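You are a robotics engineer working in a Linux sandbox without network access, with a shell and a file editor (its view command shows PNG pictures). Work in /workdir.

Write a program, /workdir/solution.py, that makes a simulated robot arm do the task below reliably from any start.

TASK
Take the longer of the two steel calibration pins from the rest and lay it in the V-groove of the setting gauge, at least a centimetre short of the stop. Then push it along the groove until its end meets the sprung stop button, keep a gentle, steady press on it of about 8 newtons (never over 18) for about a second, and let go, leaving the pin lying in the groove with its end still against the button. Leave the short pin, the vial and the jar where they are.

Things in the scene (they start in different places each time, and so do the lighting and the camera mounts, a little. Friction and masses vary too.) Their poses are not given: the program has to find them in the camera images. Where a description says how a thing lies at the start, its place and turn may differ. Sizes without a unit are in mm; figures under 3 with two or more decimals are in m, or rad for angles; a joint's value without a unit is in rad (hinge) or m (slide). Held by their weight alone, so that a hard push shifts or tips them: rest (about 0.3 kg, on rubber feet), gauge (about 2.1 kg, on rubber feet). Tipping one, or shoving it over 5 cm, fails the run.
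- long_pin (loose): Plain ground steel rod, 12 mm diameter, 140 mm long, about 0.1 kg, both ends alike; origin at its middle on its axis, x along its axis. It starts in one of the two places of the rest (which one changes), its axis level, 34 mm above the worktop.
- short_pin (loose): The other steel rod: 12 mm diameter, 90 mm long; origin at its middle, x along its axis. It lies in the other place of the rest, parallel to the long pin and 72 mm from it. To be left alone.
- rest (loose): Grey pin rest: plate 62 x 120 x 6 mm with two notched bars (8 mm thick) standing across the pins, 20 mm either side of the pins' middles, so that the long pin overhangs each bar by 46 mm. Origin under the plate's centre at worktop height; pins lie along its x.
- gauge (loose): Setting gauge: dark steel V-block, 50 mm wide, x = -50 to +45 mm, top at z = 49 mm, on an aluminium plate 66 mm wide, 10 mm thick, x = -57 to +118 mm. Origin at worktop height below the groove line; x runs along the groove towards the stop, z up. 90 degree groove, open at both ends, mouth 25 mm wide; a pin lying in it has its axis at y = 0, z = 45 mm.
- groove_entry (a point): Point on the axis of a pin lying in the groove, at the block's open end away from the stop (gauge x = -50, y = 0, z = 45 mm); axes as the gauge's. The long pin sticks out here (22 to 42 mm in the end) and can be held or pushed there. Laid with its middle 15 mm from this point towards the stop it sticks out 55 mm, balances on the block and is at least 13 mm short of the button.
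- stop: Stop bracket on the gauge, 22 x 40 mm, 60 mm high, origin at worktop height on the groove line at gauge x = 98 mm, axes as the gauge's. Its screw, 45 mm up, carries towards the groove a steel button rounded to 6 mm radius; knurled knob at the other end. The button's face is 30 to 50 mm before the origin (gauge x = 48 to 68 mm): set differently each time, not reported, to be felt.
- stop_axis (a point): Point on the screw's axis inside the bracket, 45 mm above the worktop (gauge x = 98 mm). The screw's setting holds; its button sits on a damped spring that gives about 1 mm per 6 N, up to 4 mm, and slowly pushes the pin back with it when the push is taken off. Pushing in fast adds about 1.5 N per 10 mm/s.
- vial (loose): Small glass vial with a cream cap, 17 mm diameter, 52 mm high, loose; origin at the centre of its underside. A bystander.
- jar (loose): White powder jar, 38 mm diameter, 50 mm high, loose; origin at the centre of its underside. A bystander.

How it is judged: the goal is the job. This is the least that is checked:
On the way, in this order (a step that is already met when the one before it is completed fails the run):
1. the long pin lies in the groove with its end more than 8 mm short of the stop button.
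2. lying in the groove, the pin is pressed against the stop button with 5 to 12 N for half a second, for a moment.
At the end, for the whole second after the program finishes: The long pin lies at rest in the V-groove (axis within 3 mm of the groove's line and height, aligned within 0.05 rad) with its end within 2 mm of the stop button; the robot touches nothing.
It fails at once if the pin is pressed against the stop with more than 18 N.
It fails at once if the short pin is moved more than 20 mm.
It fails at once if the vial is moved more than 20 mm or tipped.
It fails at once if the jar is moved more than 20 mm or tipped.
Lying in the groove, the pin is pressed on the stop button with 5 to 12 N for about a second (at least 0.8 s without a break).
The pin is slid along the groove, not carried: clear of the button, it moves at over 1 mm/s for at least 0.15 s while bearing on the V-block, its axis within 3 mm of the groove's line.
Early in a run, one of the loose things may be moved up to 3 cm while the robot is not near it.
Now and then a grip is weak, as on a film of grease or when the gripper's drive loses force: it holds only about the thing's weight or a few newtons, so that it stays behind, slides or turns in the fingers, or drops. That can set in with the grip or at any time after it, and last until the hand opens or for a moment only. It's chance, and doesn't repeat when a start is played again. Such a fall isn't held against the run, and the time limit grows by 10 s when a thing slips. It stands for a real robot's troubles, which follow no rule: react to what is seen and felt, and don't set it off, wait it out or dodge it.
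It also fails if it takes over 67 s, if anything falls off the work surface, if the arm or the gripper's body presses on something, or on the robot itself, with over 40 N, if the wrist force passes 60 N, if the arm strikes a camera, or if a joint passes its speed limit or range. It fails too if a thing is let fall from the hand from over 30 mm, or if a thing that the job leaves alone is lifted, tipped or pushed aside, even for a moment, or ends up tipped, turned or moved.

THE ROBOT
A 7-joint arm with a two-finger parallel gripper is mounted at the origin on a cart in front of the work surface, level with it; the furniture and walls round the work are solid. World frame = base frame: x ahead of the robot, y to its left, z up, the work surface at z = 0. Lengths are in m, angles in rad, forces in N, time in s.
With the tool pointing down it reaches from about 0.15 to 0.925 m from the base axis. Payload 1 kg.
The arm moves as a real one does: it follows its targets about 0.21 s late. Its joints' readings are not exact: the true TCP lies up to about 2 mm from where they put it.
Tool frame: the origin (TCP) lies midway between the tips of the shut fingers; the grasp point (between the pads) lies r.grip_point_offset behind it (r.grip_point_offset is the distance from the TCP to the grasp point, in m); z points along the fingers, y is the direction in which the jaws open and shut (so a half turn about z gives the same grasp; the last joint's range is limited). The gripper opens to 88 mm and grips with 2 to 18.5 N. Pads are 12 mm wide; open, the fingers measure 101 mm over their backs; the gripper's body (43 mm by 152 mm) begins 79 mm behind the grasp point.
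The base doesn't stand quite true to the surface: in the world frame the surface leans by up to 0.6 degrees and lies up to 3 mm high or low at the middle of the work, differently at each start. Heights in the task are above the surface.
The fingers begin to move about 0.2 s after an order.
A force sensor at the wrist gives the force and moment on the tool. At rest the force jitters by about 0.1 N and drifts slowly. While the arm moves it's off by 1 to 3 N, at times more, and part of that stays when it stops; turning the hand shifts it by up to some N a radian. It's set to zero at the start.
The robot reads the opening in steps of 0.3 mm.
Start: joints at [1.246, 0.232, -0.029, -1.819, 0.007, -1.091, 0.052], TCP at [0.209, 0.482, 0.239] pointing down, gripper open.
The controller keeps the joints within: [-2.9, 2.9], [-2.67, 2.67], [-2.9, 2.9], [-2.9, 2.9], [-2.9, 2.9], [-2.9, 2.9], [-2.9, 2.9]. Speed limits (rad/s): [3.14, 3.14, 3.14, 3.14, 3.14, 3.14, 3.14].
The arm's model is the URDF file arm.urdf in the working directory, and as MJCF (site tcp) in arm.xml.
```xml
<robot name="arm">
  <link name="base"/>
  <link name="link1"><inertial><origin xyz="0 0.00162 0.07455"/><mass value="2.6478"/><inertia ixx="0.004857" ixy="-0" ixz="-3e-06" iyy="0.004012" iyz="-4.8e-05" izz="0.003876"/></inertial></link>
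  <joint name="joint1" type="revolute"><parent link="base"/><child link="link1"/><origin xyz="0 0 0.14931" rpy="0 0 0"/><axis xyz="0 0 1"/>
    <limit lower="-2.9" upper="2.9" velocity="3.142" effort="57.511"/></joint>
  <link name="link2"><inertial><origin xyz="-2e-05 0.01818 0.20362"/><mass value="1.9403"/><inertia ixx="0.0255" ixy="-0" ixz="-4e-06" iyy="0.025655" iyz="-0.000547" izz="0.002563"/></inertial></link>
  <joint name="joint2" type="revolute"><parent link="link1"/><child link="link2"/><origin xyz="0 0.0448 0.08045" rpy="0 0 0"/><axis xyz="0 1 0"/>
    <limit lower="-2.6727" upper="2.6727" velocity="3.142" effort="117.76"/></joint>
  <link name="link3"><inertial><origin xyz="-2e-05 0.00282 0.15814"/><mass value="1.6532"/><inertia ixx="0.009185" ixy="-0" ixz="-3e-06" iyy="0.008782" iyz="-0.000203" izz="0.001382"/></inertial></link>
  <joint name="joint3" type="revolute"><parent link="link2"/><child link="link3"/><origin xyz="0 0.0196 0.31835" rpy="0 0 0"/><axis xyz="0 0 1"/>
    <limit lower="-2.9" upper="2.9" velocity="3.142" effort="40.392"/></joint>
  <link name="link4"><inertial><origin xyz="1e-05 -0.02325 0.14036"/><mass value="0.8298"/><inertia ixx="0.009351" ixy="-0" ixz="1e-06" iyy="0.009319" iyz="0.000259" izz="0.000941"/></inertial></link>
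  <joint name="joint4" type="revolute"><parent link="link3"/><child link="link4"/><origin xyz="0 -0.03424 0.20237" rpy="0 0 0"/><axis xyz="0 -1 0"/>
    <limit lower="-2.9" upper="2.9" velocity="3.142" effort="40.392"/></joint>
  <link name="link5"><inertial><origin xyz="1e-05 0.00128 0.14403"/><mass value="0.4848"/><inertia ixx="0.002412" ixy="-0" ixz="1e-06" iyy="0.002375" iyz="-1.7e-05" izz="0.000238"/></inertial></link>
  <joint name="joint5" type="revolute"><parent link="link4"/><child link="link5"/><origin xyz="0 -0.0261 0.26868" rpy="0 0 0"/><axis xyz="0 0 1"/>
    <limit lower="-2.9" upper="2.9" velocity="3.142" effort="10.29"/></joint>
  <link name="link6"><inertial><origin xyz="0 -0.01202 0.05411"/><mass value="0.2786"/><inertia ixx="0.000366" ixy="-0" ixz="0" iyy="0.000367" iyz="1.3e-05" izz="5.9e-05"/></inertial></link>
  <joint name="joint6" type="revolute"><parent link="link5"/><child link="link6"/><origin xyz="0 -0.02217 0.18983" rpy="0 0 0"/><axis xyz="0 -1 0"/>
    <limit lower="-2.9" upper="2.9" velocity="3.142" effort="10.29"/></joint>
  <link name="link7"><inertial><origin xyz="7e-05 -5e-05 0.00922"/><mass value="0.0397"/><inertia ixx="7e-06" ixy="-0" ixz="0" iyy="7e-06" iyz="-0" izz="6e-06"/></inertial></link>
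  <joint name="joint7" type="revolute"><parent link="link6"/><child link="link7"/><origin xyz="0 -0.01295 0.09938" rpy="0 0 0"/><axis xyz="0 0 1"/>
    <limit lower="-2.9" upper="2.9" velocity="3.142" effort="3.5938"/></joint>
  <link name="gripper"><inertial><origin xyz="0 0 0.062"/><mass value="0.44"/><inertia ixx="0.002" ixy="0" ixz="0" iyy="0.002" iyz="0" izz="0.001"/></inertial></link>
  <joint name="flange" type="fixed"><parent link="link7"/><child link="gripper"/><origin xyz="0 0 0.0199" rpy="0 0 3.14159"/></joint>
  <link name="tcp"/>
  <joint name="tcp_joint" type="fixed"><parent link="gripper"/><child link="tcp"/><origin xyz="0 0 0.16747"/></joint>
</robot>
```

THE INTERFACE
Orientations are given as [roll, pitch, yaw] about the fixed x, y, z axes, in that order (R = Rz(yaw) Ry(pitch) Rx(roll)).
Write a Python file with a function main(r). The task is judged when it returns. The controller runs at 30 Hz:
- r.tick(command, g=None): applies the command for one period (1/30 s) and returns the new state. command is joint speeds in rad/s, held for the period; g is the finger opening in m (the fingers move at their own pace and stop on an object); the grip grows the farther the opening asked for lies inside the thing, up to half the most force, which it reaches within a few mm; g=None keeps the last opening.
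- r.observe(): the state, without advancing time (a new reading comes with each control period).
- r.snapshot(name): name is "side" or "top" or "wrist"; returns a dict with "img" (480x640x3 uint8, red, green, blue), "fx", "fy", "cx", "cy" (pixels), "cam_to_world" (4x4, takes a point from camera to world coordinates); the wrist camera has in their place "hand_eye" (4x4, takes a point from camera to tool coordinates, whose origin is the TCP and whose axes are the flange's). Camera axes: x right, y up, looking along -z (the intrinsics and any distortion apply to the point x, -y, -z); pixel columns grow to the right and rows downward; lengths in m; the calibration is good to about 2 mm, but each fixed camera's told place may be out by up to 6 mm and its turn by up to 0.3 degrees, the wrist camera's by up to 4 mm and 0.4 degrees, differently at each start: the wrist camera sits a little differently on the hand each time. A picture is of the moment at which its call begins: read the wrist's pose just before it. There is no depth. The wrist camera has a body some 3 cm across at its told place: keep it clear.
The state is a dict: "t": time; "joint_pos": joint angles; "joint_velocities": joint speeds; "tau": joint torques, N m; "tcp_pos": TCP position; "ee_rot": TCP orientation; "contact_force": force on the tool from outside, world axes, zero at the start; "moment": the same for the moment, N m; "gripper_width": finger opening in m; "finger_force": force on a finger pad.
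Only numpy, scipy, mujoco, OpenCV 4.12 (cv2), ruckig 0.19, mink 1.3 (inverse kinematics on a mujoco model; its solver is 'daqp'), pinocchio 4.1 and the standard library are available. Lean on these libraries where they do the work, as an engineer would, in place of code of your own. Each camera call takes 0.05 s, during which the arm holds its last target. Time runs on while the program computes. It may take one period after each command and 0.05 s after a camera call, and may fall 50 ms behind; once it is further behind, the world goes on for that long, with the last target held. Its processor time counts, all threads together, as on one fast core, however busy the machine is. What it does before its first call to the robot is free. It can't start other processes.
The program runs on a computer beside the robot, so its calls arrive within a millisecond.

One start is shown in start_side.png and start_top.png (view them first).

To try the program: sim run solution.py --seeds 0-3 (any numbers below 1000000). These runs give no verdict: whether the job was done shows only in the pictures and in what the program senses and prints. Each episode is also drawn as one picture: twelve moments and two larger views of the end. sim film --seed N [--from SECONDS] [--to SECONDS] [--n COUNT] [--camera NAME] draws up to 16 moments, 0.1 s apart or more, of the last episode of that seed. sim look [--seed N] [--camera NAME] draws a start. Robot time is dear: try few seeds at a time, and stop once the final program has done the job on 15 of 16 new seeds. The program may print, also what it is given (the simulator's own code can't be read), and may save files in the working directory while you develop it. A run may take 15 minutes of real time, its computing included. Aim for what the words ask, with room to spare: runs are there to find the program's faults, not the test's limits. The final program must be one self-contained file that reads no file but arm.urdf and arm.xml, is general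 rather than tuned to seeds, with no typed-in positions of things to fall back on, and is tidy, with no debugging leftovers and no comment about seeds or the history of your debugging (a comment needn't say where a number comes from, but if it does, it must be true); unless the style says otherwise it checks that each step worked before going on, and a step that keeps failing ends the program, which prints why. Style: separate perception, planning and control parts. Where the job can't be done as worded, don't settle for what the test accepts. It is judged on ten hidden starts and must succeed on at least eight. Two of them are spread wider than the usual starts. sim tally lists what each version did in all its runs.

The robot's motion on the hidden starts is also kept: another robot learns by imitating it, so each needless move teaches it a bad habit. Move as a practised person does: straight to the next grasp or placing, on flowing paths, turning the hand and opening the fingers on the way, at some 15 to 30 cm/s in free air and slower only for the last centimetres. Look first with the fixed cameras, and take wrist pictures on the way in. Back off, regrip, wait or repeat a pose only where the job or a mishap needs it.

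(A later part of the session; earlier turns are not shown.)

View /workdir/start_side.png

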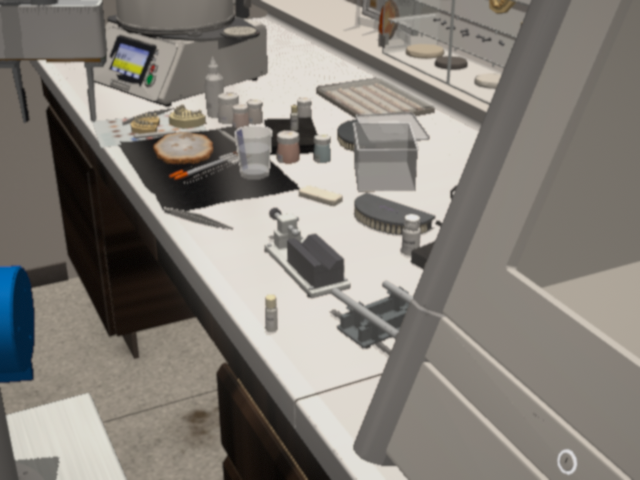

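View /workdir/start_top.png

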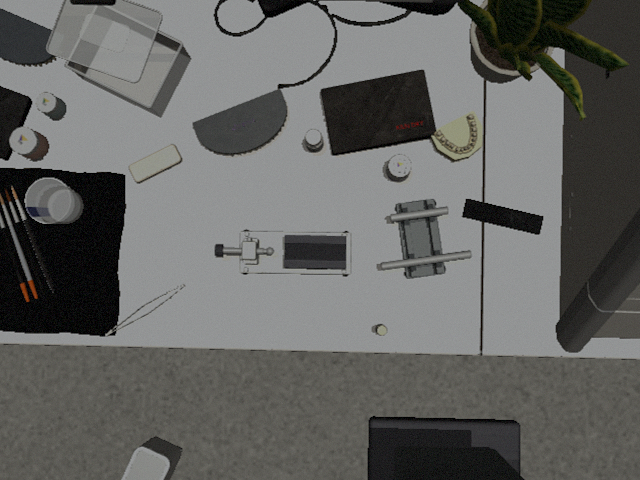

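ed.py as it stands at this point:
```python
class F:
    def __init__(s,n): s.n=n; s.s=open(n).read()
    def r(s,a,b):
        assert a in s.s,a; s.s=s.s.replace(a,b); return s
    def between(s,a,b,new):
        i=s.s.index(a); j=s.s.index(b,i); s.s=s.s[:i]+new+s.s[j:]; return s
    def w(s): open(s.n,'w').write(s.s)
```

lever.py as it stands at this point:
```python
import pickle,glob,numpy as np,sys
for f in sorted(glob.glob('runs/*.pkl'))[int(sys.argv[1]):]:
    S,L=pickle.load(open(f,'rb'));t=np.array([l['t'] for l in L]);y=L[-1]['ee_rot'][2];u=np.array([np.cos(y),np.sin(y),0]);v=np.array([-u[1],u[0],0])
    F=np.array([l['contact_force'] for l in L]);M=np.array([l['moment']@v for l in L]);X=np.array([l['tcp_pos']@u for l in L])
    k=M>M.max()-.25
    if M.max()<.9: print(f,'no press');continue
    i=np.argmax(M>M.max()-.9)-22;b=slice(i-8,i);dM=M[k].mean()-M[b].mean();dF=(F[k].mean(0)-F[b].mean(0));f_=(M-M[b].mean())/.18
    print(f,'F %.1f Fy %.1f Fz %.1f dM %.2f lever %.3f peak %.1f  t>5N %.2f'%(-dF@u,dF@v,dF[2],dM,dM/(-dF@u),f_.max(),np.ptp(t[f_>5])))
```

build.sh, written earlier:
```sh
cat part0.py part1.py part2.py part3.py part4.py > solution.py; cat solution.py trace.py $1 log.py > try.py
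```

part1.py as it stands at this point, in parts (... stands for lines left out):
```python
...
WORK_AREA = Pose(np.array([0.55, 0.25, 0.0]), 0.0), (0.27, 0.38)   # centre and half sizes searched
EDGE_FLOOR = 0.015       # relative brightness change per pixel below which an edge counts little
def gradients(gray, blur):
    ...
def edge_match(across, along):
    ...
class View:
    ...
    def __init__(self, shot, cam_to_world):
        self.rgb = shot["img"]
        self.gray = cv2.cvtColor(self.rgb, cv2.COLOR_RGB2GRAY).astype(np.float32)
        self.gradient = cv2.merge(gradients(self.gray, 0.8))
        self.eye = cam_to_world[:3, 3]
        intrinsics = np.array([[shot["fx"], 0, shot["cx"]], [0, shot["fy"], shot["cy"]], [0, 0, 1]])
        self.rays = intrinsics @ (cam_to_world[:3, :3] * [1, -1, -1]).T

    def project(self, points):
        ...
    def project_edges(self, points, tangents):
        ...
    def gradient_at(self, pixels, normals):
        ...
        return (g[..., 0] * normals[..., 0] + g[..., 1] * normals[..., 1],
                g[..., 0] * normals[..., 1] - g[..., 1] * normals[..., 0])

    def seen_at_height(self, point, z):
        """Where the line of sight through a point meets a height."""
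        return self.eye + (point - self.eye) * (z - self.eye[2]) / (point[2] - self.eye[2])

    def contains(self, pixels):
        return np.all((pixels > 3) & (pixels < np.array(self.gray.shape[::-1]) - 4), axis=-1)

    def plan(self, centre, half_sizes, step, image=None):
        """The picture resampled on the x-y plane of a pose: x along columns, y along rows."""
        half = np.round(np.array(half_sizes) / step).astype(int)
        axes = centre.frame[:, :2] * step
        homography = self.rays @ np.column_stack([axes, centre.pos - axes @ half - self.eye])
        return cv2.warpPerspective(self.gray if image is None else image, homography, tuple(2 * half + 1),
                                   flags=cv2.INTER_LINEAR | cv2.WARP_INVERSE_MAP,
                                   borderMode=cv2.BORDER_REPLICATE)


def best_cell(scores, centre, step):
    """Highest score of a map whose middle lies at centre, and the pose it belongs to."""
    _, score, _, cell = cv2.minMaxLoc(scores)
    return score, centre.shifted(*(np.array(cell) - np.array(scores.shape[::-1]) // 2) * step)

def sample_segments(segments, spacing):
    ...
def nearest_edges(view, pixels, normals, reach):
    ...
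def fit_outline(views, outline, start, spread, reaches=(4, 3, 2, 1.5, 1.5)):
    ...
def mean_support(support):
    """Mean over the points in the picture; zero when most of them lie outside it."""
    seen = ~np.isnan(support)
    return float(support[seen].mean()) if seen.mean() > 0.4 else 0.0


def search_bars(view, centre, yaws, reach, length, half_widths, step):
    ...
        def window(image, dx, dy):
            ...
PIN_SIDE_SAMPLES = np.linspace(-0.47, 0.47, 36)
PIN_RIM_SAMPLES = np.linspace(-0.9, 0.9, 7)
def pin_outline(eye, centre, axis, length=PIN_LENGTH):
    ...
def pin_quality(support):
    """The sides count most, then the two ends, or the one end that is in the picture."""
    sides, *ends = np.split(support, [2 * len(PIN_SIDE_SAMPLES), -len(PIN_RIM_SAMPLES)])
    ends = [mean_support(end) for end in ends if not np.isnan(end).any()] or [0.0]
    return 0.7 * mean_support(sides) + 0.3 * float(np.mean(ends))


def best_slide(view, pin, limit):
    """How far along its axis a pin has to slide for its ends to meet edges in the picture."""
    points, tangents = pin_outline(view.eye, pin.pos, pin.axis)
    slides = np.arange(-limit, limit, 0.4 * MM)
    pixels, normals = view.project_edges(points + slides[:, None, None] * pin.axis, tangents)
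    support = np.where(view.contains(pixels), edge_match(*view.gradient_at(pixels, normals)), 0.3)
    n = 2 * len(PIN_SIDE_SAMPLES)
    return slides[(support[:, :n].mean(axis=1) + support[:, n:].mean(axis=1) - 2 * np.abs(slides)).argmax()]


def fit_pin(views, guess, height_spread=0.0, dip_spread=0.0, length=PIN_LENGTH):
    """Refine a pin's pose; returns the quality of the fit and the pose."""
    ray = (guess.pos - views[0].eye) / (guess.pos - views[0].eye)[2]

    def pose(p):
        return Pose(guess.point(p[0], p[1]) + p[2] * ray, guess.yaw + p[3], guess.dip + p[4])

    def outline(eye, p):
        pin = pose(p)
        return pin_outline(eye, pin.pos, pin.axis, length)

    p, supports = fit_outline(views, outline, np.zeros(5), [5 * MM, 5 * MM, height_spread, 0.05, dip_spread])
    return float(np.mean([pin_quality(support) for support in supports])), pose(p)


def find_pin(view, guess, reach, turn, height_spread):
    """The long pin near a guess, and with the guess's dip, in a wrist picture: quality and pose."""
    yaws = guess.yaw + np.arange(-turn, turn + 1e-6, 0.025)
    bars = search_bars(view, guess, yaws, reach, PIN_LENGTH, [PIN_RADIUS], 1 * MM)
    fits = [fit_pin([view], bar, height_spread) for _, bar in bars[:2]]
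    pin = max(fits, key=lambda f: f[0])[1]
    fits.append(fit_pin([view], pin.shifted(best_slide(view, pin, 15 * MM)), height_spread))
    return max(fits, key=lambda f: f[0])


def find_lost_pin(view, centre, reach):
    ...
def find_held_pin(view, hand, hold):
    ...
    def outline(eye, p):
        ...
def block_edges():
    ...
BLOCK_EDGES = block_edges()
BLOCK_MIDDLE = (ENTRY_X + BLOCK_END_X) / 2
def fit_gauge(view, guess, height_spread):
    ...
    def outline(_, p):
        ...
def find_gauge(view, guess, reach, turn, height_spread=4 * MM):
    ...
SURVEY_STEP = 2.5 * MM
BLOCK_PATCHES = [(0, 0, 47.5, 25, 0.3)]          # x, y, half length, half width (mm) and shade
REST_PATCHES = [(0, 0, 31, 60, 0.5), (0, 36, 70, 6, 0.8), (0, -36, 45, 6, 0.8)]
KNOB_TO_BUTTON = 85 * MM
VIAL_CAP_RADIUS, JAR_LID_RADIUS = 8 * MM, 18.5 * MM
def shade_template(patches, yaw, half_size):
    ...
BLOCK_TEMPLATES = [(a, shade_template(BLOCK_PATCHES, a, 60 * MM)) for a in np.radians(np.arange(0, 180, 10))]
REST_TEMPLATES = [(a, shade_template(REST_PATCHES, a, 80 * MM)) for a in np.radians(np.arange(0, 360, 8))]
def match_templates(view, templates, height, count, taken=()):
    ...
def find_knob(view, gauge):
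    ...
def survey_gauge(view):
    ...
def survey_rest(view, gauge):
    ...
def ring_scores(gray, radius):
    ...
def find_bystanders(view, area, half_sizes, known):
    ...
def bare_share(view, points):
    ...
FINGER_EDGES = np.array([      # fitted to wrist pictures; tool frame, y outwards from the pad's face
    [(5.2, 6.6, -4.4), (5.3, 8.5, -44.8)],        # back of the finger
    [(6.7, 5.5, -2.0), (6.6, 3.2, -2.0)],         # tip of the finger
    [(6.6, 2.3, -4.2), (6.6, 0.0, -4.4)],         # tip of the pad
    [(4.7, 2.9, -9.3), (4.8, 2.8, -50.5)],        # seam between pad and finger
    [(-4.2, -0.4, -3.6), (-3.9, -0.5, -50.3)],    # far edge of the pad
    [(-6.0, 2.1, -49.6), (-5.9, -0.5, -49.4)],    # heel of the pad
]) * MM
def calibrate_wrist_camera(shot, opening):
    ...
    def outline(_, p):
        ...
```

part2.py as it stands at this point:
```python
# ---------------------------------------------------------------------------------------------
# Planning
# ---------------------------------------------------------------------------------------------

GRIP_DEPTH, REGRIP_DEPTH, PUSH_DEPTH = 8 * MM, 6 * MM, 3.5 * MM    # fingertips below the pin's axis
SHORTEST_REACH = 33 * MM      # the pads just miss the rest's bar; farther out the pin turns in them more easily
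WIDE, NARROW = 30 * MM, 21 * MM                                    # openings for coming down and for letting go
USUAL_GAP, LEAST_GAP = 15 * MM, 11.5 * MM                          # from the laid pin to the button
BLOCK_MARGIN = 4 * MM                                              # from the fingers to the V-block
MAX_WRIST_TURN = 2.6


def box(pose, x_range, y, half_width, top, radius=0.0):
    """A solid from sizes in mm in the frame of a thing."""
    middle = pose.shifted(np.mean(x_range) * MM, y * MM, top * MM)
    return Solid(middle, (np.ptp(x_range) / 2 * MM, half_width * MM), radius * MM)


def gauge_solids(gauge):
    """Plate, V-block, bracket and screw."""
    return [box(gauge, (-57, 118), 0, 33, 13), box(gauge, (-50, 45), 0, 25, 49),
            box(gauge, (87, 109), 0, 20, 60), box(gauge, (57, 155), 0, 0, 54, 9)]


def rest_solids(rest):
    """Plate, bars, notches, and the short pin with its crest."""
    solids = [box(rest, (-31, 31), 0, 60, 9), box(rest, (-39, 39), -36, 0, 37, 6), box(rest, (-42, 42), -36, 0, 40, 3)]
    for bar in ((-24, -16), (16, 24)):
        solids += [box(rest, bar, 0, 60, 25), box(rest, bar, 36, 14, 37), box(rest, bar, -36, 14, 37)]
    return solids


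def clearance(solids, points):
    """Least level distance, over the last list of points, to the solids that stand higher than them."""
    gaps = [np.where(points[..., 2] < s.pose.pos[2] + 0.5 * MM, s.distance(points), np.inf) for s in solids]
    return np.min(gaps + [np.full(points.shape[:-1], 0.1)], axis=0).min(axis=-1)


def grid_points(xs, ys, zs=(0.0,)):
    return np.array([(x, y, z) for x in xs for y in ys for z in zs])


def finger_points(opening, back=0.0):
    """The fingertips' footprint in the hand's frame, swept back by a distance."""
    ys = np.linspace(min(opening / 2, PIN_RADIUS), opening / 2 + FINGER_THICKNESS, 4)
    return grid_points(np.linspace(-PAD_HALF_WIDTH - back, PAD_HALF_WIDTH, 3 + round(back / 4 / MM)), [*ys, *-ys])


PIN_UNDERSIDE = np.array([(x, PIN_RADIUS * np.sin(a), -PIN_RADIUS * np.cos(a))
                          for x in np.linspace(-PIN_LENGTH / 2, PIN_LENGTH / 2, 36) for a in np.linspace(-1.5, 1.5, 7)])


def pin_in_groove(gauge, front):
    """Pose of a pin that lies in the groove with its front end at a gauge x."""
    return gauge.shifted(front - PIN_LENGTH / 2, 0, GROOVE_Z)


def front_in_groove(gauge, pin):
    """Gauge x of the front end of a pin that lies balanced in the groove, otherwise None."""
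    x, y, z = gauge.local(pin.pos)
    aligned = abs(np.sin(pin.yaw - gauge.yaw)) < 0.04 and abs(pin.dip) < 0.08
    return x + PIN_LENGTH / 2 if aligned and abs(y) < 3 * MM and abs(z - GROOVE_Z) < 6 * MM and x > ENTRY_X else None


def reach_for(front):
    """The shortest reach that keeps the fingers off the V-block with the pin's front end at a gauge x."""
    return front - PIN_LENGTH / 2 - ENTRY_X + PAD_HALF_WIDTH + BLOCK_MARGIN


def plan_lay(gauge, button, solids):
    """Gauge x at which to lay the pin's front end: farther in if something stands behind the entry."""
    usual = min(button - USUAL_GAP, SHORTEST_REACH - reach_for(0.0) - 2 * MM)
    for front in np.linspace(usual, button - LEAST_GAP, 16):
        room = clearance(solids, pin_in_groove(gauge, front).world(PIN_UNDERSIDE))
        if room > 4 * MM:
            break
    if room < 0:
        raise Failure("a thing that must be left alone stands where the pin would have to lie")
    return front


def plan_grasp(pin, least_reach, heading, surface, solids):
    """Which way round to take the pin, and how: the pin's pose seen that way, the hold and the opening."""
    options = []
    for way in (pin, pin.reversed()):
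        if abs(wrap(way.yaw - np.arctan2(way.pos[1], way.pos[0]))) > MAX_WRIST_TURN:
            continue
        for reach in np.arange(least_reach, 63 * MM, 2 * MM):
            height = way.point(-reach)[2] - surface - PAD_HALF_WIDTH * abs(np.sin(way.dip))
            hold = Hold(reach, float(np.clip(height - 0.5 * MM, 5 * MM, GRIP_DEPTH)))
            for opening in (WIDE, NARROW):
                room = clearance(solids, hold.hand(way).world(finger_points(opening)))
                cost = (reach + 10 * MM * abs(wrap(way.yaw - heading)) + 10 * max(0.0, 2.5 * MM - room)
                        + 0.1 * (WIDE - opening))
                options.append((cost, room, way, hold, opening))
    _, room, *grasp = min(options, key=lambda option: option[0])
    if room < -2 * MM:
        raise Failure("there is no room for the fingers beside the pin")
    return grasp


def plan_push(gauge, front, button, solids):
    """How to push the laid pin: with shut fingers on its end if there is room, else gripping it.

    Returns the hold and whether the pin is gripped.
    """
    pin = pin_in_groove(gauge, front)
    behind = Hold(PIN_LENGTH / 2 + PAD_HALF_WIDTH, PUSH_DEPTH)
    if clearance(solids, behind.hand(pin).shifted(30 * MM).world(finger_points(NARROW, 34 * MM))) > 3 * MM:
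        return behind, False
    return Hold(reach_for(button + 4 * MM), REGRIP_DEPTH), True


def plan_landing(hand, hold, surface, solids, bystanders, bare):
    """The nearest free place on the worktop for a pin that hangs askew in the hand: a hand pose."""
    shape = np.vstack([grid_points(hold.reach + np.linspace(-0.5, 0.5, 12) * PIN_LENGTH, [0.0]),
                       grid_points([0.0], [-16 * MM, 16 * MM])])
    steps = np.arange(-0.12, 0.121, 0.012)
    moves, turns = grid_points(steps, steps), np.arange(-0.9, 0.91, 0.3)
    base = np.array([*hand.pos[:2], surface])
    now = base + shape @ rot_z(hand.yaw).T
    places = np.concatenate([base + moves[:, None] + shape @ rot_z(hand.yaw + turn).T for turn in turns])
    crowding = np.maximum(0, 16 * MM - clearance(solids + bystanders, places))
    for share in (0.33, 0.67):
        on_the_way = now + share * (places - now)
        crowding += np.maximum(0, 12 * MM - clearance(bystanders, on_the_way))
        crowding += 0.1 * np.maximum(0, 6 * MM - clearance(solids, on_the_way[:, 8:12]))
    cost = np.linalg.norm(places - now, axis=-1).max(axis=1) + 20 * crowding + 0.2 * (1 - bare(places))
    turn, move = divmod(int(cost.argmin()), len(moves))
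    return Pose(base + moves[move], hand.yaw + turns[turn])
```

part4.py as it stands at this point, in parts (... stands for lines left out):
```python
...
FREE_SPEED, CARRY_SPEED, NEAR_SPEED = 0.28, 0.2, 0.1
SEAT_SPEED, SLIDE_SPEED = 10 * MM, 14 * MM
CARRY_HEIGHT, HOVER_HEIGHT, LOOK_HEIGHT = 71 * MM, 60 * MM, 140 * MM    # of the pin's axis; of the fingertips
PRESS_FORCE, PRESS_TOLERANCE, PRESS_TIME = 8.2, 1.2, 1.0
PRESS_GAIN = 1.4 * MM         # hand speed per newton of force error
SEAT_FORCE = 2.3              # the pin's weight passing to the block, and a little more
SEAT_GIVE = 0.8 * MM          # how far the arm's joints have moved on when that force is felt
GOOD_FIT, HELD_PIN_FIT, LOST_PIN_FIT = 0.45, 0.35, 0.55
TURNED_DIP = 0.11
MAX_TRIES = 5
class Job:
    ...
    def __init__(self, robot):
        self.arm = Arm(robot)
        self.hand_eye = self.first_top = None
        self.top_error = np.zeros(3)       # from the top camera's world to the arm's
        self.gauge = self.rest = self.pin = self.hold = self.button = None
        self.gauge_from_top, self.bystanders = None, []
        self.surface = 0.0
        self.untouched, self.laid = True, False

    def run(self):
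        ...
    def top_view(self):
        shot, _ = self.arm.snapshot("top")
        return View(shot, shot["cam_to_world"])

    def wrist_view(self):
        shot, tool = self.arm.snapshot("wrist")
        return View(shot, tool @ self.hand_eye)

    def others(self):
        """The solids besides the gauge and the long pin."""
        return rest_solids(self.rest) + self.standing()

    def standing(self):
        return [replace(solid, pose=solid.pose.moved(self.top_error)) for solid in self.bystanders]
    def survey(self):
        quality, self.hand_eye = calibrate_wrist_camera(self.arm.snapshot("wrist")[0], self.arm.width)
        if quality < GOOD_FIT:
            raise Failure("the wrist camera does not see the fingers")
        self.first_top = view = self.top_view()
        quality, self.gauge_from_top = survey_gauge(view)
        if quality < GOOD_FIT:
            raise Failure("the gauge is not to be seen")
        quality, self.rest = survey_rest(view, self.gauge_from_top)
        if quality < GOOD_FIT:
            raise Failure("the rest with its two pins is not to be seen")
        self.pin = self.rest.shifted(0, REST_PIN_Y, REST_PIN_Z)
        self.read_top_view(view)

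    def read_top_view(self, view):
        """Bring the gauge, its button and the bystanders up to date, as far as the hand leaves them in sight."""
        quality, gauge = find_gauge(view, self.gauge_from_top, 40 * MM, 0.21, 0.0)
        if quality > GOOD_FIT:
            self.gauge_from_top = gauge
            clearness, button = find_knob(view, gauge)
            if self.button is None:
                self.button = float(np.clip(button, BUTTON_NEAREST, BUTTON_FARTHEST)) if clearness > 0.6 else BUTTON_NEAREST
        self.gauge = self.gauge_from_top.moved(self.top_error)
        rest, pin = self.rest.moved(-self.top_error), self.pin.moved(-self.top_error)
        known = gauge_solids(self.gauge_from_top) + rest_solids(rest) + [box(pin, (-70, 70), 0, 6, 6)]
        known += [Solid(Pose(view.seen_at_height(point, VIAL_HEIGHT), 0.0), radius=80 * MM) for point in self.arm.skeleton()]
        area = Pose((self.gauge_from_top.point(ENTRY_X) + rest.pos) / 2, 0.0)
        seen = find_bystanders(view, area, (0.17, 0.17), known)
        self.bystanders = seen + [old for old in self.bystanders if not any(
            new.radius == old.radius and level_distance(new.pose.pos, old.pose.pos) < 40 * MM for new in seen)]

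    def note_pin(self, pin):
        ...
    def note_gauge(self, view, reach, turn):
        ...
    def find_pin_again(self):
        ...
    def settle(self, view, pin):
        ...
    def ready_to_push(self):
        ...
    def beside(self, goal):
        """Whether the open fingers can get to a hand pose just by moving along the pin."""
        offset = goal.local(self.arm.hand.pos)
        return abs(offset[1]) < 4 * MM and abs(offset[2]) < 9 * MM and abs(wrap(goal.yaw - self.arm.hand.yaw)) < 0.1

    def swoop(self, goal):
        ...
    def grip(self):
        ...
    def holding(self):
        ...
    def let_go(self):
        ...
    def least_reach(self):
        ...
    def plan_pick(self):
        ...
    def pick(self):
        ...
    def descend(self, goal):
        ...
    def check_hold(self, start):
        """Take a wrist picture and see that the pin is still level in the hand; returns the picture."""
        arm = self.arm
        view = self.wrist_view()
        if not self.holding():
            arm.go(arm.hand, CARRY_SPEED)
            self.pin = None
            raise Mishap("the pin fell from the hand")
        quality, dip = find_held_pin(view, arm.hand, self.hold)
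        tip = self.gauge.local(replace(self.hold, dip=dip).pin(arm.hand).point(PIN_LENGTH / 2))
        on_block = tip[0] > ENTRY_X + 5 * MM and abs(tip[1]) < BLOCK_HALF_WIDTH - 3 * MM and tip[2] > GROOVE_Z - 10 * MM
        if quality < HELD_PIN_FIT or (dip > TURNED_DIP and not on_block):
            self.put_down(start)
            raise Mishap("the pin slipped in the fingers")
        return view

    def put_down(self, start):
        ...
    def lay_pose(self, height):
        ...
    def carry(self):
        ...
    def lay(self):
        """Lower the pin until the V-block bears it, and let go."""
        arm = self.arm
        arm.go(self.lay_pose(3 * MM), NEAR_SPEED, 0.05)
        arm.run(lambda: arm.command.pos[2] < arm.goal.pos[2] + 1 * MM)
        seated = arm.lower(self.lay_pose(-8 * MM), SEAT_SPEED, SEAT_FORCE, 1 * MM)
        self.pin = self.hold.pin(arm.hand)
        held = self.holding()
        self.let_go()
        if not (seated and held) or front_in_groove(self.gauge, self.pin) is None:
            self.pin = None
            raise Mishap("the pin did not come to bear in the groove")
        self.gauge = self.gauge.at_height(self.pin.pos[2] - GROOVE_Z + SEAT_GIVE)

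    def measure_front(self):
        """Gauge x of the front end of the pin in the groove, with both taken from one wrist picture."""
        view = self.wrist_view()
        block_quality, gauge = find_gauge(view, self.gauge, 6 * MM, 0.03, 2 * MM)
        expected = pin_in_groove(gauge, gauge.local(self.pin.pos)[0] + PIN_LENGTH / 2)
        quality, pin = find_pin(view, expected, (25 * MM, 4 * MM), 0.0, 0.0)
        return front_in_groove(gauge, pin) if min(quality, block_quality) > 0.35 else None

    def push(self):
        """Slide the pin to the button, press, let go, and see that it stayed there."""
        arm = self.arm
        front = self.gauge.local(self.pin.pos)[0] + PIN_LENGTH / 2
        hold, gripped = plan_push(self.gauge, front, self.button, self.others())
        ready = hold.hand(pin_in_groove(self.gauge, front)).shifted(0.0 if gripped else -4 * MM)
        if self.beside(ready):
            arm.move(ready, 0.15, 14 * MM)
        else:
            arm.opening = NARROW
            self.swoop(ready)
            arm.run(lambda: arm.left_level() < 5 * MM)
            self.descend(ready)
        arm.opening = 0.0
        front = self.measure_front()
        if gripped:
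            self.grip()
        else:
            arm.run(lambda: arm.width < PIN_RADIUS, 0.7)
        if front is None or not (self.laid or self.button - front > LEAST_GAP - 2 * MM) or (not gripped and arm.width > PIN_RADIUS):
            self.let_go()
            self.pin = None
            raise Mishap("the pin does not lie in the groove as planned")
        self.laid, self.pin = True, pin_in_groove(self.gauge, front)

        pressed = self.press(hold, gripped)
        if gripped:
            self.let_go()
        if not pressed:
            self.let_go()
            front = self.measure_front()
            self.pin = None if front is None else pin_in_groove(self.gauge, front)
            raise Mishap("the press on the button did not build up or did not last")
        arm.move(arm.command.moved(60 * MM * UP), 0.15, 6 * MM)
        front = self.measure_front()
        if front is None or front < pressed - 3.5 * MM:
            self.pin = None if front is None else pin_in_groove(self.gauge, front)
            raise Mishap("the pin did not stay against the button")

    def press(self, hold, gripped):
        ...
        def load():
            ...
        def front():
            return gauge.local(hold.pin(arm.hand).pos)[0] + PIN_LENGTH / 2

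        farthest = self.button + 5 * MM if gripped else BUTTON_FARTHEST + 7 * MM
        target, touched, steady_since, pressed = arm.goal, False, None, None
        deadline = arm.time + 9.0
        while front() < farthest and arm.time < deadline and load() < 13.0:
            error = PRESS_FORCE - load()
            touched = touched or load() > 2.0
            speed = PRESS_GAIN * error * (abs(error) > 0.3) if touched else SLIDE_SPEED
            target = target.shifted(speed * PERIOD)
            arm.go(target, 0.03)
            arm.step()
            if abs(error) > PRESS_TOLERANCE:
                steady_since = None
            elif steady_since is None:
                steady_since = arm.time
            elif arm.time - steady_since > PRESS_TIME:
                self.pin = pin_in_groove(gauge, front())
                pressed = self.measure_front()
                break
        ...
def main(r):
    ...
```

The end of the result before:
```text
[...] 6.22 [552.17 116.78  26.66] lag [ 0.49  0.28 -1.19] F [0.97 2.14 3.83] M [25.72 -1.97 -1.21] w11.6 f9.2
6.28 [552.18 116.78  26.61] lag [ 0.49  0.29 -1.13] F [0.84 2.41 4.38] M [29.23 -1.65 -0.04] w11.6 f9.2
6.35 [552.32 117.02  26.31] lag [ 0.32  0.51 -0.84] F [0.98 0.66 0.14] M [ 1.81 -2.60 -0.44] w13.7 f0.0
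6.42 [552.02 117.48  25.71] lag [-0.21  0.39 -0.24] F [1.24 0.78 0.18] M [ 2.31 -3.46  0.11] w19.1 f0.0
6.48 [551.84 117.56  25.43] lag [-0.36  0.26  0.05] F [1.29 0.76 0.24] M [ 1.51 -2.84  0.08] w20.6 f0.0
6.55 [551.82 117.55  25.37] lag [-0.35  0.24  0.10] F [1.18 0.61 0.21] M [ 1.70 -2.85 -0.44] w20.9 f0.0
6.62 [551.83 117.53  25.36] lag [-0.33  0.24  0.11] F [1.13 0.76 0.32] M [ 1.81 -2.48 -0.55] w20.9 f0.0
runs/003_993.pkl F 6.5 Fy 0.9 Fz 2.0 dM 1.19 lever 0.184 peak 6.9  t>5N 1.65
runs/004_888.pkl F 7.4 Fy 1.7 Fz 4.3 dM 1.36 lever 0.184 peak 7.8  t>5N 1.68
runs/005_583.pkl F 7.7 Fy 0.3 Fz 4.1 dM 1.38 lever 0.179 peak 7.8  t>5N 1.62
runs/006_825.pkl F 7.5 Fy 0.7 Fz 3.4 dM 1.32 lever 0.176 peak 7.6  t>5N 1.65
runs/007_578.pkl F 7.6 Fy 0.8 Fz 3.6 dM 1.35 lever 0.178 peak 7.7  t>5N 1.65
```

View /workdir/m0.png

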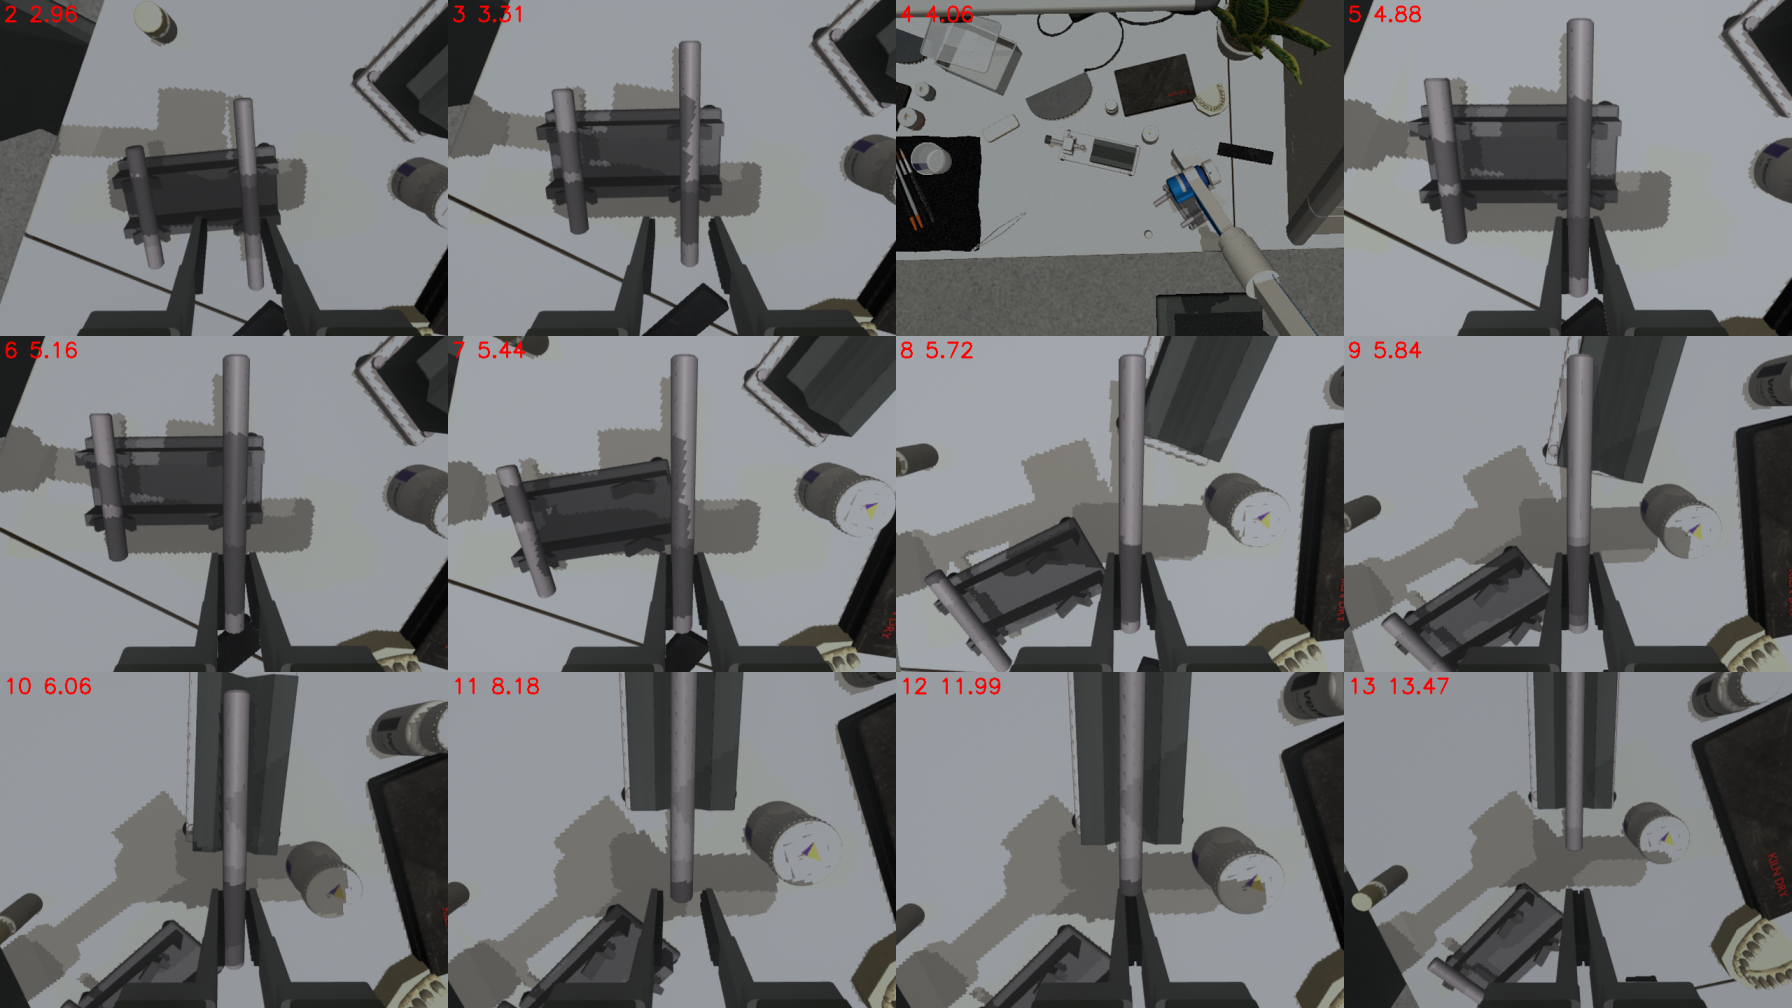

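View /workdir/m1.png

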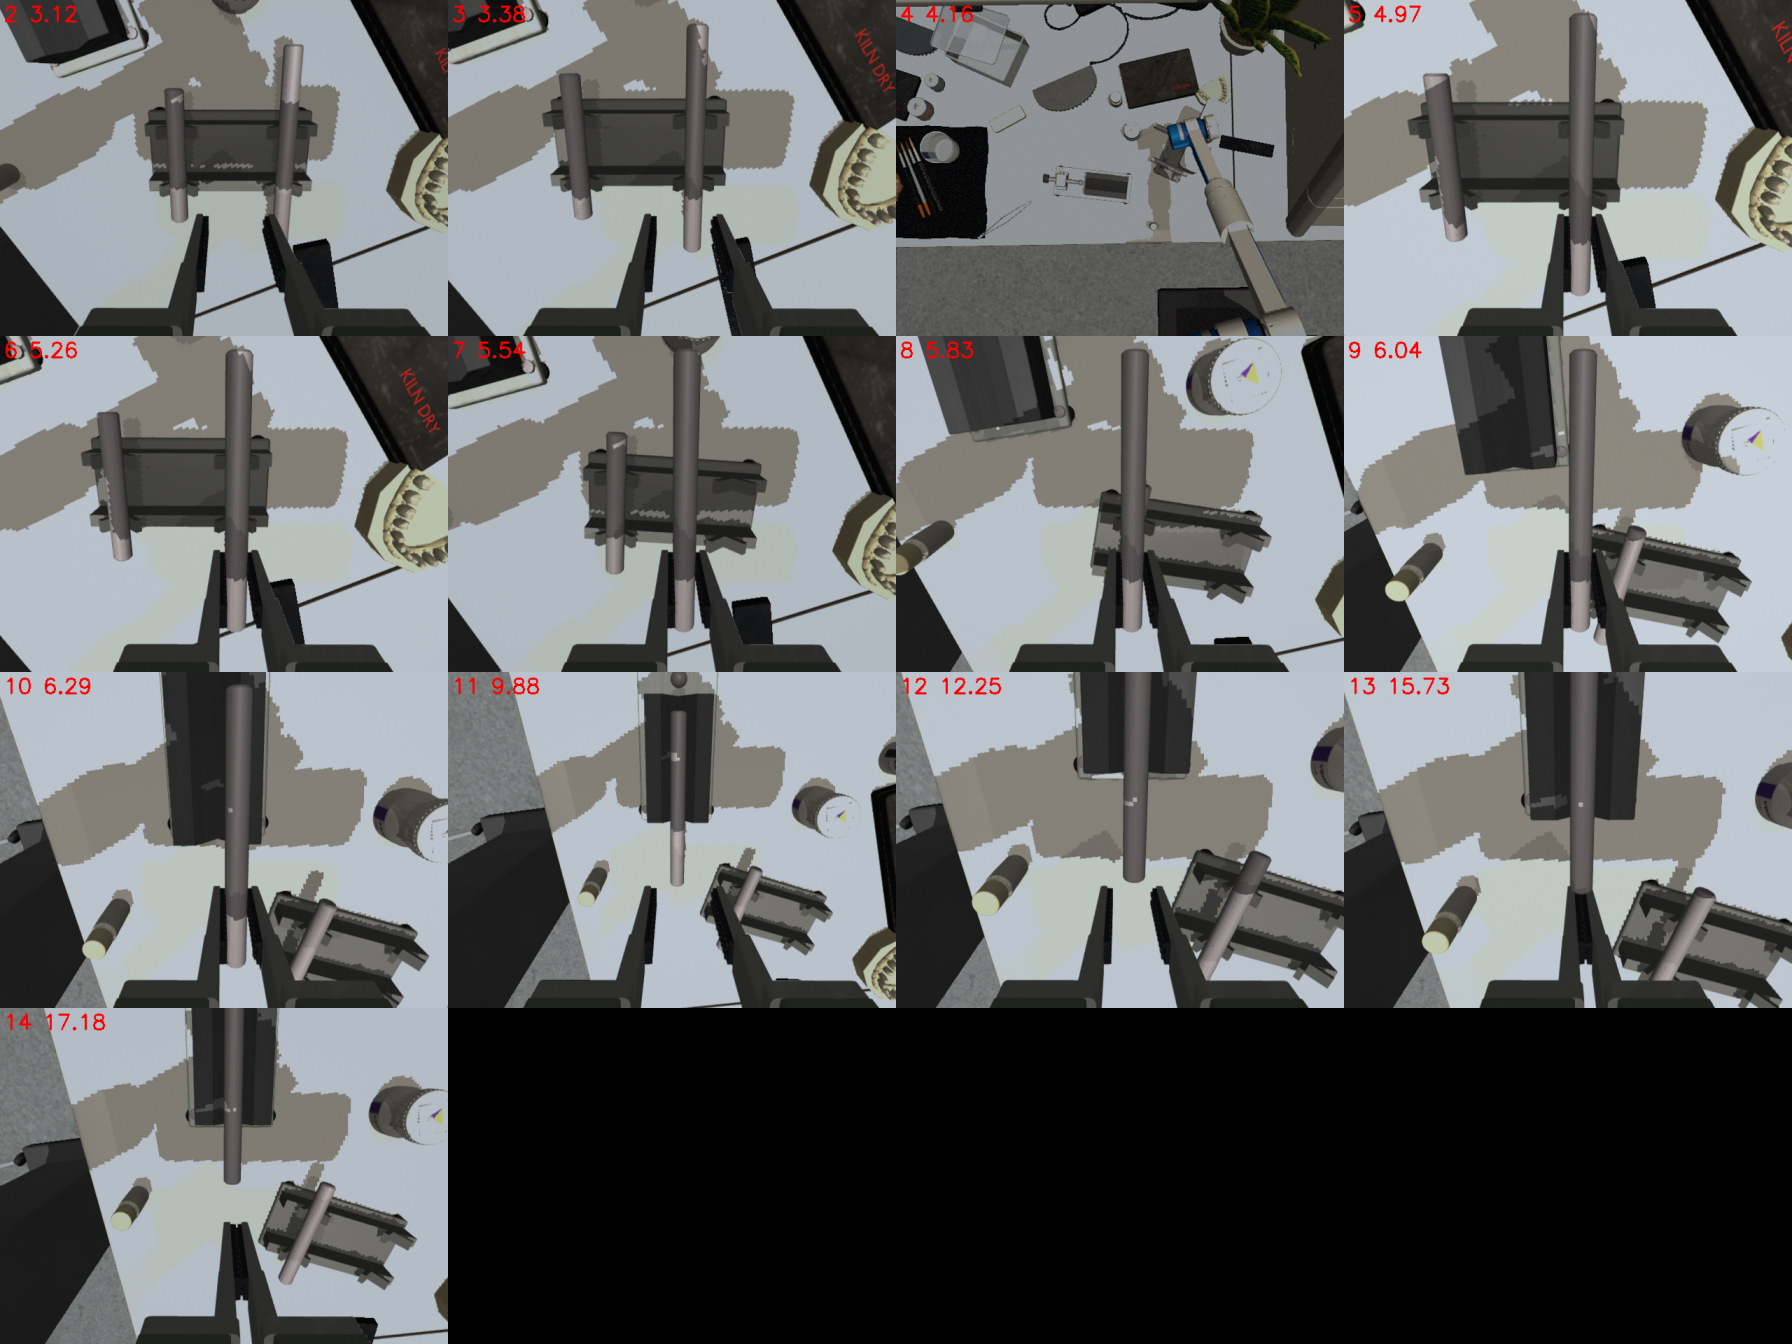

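```bash
cd /workdir; python3 - <<'E'
from ed import F
f=F('part1.py')
f.r("        self.eye = cam","        self.hidden = np.zeros(self.gray.shape, np.uint8)\n        self.eye = cam")
f.between("    def contains(self","    def plan(",'''    def contains(self, pixels):
        """Whether each pixel is inside the picture and not hidden."""
        inside = np.clip(pixels, 3, np.array(self.gray.shape[::-1]) - 4)
        columns, rows = np.moveaxis(np.rint(inside).astype(int), -1, 0)
        return np.all(inside == pixels, axis=-1) & (self.hidden[rows, columns] == 0)

    def hide(self, points):
        """Leave out of later fits what lies behind the convex thing with these points."""
        hull = cv2.convexHull(np.rint(self.project(points)).astype(np.int32))
        cv2.fillConvexPoly(self.hidden, hull, 1)
        cv2.polylines(self.hidden, [hull], True, 1, 9)

''')
f.r("if seen.mean() > 0.4 else","if seen.mean() > 0.3 else")
f.r('''def best_slide(''','''def overrun(view, pin, length):
    """How clearly the sides go on past an end, which shows that it is no true end."""
    shares = [0.0]
    for end in (-1, 1):
        points, tangents = pin_outline(view.eye, pin.point(end * (length / 2 + 6 * MM)), pin.axis, 8 * MM)
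        sides = slice(0, 2 * len(PIN_SIDE_SAMPLES))
        trust = nearest_edges(view, *view.project_edges(points[sides], tangents[sides]), 1.5)[1]
        shares.append(np.nan_to_num(trust).reshape(2, -1).mean(axis=1).min())
    return max(shares)


def best_slide(''')
f.r("    return float(np.mean([pin_quality(support) for support in supports])), pose(p)","    qualities = [pin_quality(support) - 0.25 * overrun(view, pose(p), length) for view, support in zip(views, supports)]\n    return float(np.mean(qualities)), pose(p)")
f.r('''    fits.append(fit_pin([view], pin.shifted(best_slide(view, pin, 15 * MM)), height_spread))''','''    for start in (pin.shifted(best_slide(view, pin, 15 * MM)), guess.shifted(best_slide(view, guess, 4 * MM))):
        fits.append(fit_pin([view], start, height_spread))''')
f.w()
F('part2.py').r("GRIP_DEPTH, REGRIP_DEPTH, PUSH_DEPTH = 8 * MM, 6 * MM, 3.5 * MM ","GRIP_DEPTH, REGRIP_DEPTH, PUSH_DEPTH = 8 * MM, 6.5 * MM, 7 * MM ").w()
f=F('part4.py')
f.r('''            if self.button is None:
                self.button = float(np.clip(button, BUTTON_NEAREST, BUTTON_FARTHEST)) if clearness > 0.6 else BUTTON_NEAREST
''','''            if clearness > 0.6:
                self.button_sightings.append(button)
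''')
f.r("self.hold = self.button = None","self.hold = None").r("self.gauge_from_top, self.bystanders = None, []","self.gauge_from_top, self.bystanders, self.button_sightings = None, [], []")
f.r('''    def others(self):''','''    @property
    def button(self):
        """Gauge x of the button, good to a millimetre or two; the press finds it exactly."""
        return float(np.clip(np.mean(self.button_sightings), BUTTON_NEAREST, BUTTON_FARTHEST))

    def others(self):''')
f.r("        self.read_top_view(view)\n","        self.read_top_view(view)\n        if not self.button_sightings:\n            raise Failure(\"the gauge's stop screw is not to be seen\")\n")
f.r('''        tip = self.gauge.local(replace(self.hold, dip=dip).pin(arm.hand).point(PIN_LENGTH / 2))''','''        pin = replace(self.hold, dip=dip).pin(arm.hand)
        view.hide(pin_outline(view.eye, pin.pos, pin.axis)[0])
        tip = self.gauge.local(pin.point(PIN_LENGTH / 2))''')
f.between("        seated = arm.lower","    def measure_front",'''        seated = arm.lower(self.lay_pose(-6 * MM), SEAT_SPEED, SEAT_FORCE, 1 * MM)
        self.pin = self.hold.pin(arm.hand)
        if seated:
            self.gauge = self.gauge.at_height(self.pin.pos[2] - GROOVE_Z + SEAT_GIVE)
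        held = self.holding()
        self.let_go()
        if not held:
            self.pin = None
            raise Mishap("the pin fell from the hand")

''')
f.r("if front is None or front < pressed - 3.5 * MM:","if front is None or not -3.5 * MM < front - pressed < 1.5 * MM:")
f.r("                pressed = self.measure_front()\n","                pressed = self.measure_front()\n")
f.r("abs(offset[2]) < 9 * MM","abs(offset[2]) < 10 * MM")
f.w()
E
cat > inject.py <<'E'
import os as _os
_I={'t0':None,'done':False,'z':None}
_carry=Job.carry
def _c(self):
    if _I['t0'] is None:
        _I['t0']=self.arm.time; rng=np.random.default_rng(int(self.gauge.pos[0]*1e3)+SALT); _I['delay']=rng.uniform(*DELAY); _I['mode']=rng.choice(MODES); print('INJECT',_I)
    _carry(self)
Job.carry=_c
_step=Arm.step
def _st(self,periods=1):
    o=self.opening
    if _I['t0'] is not None and not _I['done']:
        dt=self.time-_I['t0']-_I['delay']
        if o>0.005: _I['done']=True
        elif dt>0:
            if _I['mode']=='weak': self.opening=.0114
            elif _I['mode']=='blip' and dt<.25: self.opening=.0114
            elif _I['mode']=='drop' and dt<.2: self.opening=.016
    _step(self,periods); self.opening=o
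Arm.step=_st
E
(echo "SALT=0;DELAY=(.4,1.2);MODES=['weak']"; cat inject.py) > inj.py
sh build.sh inj.py; sim run try.py --seeds 8-11 | grep -v "calibrate\|survey_\|bystanders"; python3 lever.py 8
```

```text
seed 8: ran (15.55 s, 0.12 s of it while the program computed)
  peaks (forces smoothed over 0.04 s; joint_speed as a share of its limit): {'wrist_N': 10.23, 'joint_speed': 0.2}
  printed:
      0.12 find_gauge 0.8885 P([448.2 294.5   0. ] 1.301 0.00) [8ms]
      button 66.5
      3.02 find_pin 0.5376 P([555.6 148.8  33.1] 1.600 0.00) [27ms]
      3.23 find_pin 0.7923 P([555.4 149.3  33. ] 1.598 0.00) [51ms]
      4.02 find_gauge 0.8973 P([463.7 297.5   0. ] 1.300 0.00) [11ms]
    INJECT {'t0': 4.4, 'done': False, 'z': None, 'delay': 0.5458603355105225, 'mode': np.str_('weak')}
      4.83 find_held_pin 0.6878 0.0259 [26ms]
      5.12 find_held_pin 0.7282 0.0245 [27ms]
      5.40 find_held_pin 0.7653 0.0274 [19ms]
      5.68 find_held_pin 0.8038 0.0259 [23ms]
      5.87 find_held_pin 0.6877 0.0268 [15ms]
      5.87 find_gauge 0.7206 P([463.6 300.6  -0.3] 1.292 0.00) [7ms]
      6.12 find_held_pin 0.6938 0.0289 [17ms]
      6.12 find_gauge 0.7381 P([462.5 299.5   1.7] 1.293 0.00) [8ms]
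      7.87 plan_push H(76.0 7.0 0.000) False [0ms]
      8.50 find_gauge 0.5164 P([463.4 299.2  -1.4] 1.295 0.00) [3ms]
      8.50 find_pin 0.7525 P([455.3 271.3  43.6] 1.298 0.00) [15ms]
      8.50 .measure_front 0.0409 [31ms]
      12.75 find_gauge 0.5197 P([463.2 299.3  -1.4] 1.294 0.00) [12ms]
      12.75 find_pin 0.7404 P([462.8 298.2  43.6] 1.297 0.00) [27ms]
      12.75 .measure_front 0.0689 [49ms]
      14.20 find_gauge 0.6658 P([463.2 299.5  -1.4] 1.294 0.00) [7ms]
      14.20 find_pin 0.7773 P([462.3 296.6  43.6] 1.297 0.00) [19ms]
      14.20 .measure_front 0.0670 [39ms]
    14.2 s: done, the pin lies in the groove against the button
    log runs/011_881.pkl
seed 9: ran (14.91 s, 0.17 s of it while the program computed)
  peaks (forces smoothed over 0.04 s; joint_speed as a share of its limit): {'wrist_N': 8.37, 'joint_speed': 0.14}
  printed:
      0.12 find_gauge 0.7983 P([559.9 365.7   0. ] 1.738 0.00) [19ms]
      button 61.5
      2.67 find_pin 0.5654 P([483.8 217.5  33.5] 1.221 0.00) [43ms]
      2.89 find_pin 0.7756 P([483.5 218.   33.3] 1.219 0.00) [51ms]
      3.64 find_gauge 0.8191 P([578.5 373.3   0. ] 1.734 0.00) [15ms]
    INJECT {'t0': 4.025, 'done': False, 'z': None, 'delay': 1.0001464357120071, 'mode': np.str_('weak')}
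      4.46 find_held_pin 0.6292 0.0456 [26ms]
      4.74 find_held_pin 0.6963 0.0471 [27ms]
      5.03 find_held_pin 0.7140 0.0467 [19ms]
      5.31 find_held_pin 0.5971 0.0444 [31ms]
      5.49 find_held_pin 0.6251 0.0550 [16ms]
      5.49 find_gauge 0.6381 P([569.7 373.   -0.8] 1.733 0.00) [11ms]
      5.74 find_held_pin 0.6814 0.0549 [15ms]
      5.74 find_gauge 0.7257 P([570.  372.5  -1.8] 1.732 0.00) [8ms]
      7.22 plan_push H(76.0 7.0 0.000) False [0ms]
      7.86 find_gauge 0.5786 P([570.2 371.9  -1.7] 1.730 0.00) [15ms]
      7.86 find_pin 0.7946 P([574.9 343.5  43.3] 1.730 0.00) [35ms]
      7.86 .measure_front 0.0412 [62ms]
      12.01 find_gauge 0.5664 P([570.  372.1  -1.8] 1.730 0.00) [7ms]
      12.01 find_pin 0.7325 P([570.9 366.2  43.2] 1.733 0.00) [20ms]
      12.01 .measure_front 0.0641 [43ms]
      13.56 find_gauge 0.6920 P([570.  372.8  -0.1] 1.733 0.00) [8ms]
      13.56 find_pin 0.7266 P([570.8 365.5  44.9] 1.734 0.00) [19ms]
      13.56 .measure_front 0.0627 [35ms]
    13.6 s: done, the pin lies in the groove against the button
    log runs/010_248.pkl
seed 10: ran (14.54 s, 0.17 s of it while the program computed)
  peaks (forces smoothed over 0.04 s; joint_speed as a share of its limit): {'wrist_N': 9.43, 'joint_speed': 0.27}
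  printed:
      0.12 find_gauge 0.7496 P([541.9 363.8   0. ] 1.357 0.00) [15ms]
      button 59.0
      2.84 find_pin 0.8057 P([467.7 162.7  34.7] 1.892 0.00) [48ms]
      3.06 find_pin 0.8264 P([467.9 162.9  34.9] 1.891 0.00) [51ms]
      3.81 find_gauge 0.7223 P([548.5 344.3   0. ] 1.356 0.00) [15ms]
    INJECT {'t0': 4.1917, 'done': False, 'z': None, 'delay': 0.6627235977363103, 'mode': np.str_('weak')}
      4.62 find_held_pin 0.7473 0.0390 [23ms]
      4.91 find_held_pin 0.7419 0.0390 [27ms]
      5.19 find_held_pin 0.7481 0.0425 [19ms]
      5.47 find_held_pin 0.8089 0.0448 [19ms]
      5.66 find_held_pin 0.8189 0.0413 [31ms]
      5.66 find_gauge 0.6609 P([547.  342.9   2.7] 1.353 0.00) [19ms]
      5.91 find_held_pin 0.8555 0.0422 [19ms]
      5.91 find_gauge 0.7153 P([547.3 342.7   1. ] 1.354 0.00) [11ms]
      7.46 plan_push H(76.0 7.0 0.000) False [0ms]
      8.09 find_gauge 0.5398 P([547.5 342.4   0.9] 1.354 0.00) [7ms]
      8.09 find_pin 0.8859 P([541.3 314.2  45.9] 1.354 0.00) [24ms]
      8.09 .measure_front 0.0411 [40ms]
      11.74 find_gauge 0.5366 P([547.5 342.4   0.9] 1.353 0.00) [4ms]
      11.74 find_pin 0.7845 P([545.3 332.6  45.9] 1.355 0.00) [15ms]
      11.74 .measure_front 0.0600 [28ms]
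      13.19 find_gauge 0.6565 P([547.3 342.7   0.7] 1.355 0.00) [11ms]
      13.19 find_pin 0.9295 P([544.8 331.2  45.7] 1.354 0.00) [24ms]
      13.19 .measure_front 0.0583 [45ms]
    13.2 s: done, the pin lies in the groove against the button
    log runs/009_325.pkl
seed 11: ran (1.64 s, 0.17 s of it while the program computed)
  peaks (forces smoothed over 0.04 s; joint_speed as a share of its limit): {'wrist_N': 0.01, 'joint_speed': 0.0}
  printed:
      0.12 find_gauge 0.8384 P([474.2 310.5   0. ] 1.287 0.00) [20ms]
      button 49.5
    0.1 s: stopped, because a thing that must be left alone stands where the pin would have to lie
    log runs/008_558.pkl
seed 8 drawn, picture: /workdir/pics/film_15_8.png
seed 9 drawn, picture: /workdir/pics/film_15_9.png
seed 10 drawn, picture: /workdir/pics/film_15_10.png
seed 11 drawn, picture: /workdir/pics/film_15_11.png
4 run
runs/008_558.pkl no press
runs/009_325.pkl F 7.6 Fy 1.0 Fz 4.5 dM 1.37 lever 0.179 peak 7.8  t>5N 1.65
runs/010_248.pkl F 6.8 Fy 0.9 Fz 2.2 dM 1.21 lever 0.178 peak 7.2  t>5N 1.82
runs/011_881.pkl F 8.2 Fy 0.5 Fz 5.5 dM 1.41 lever 0.172 peak 8.0  t>5N 1.62
```

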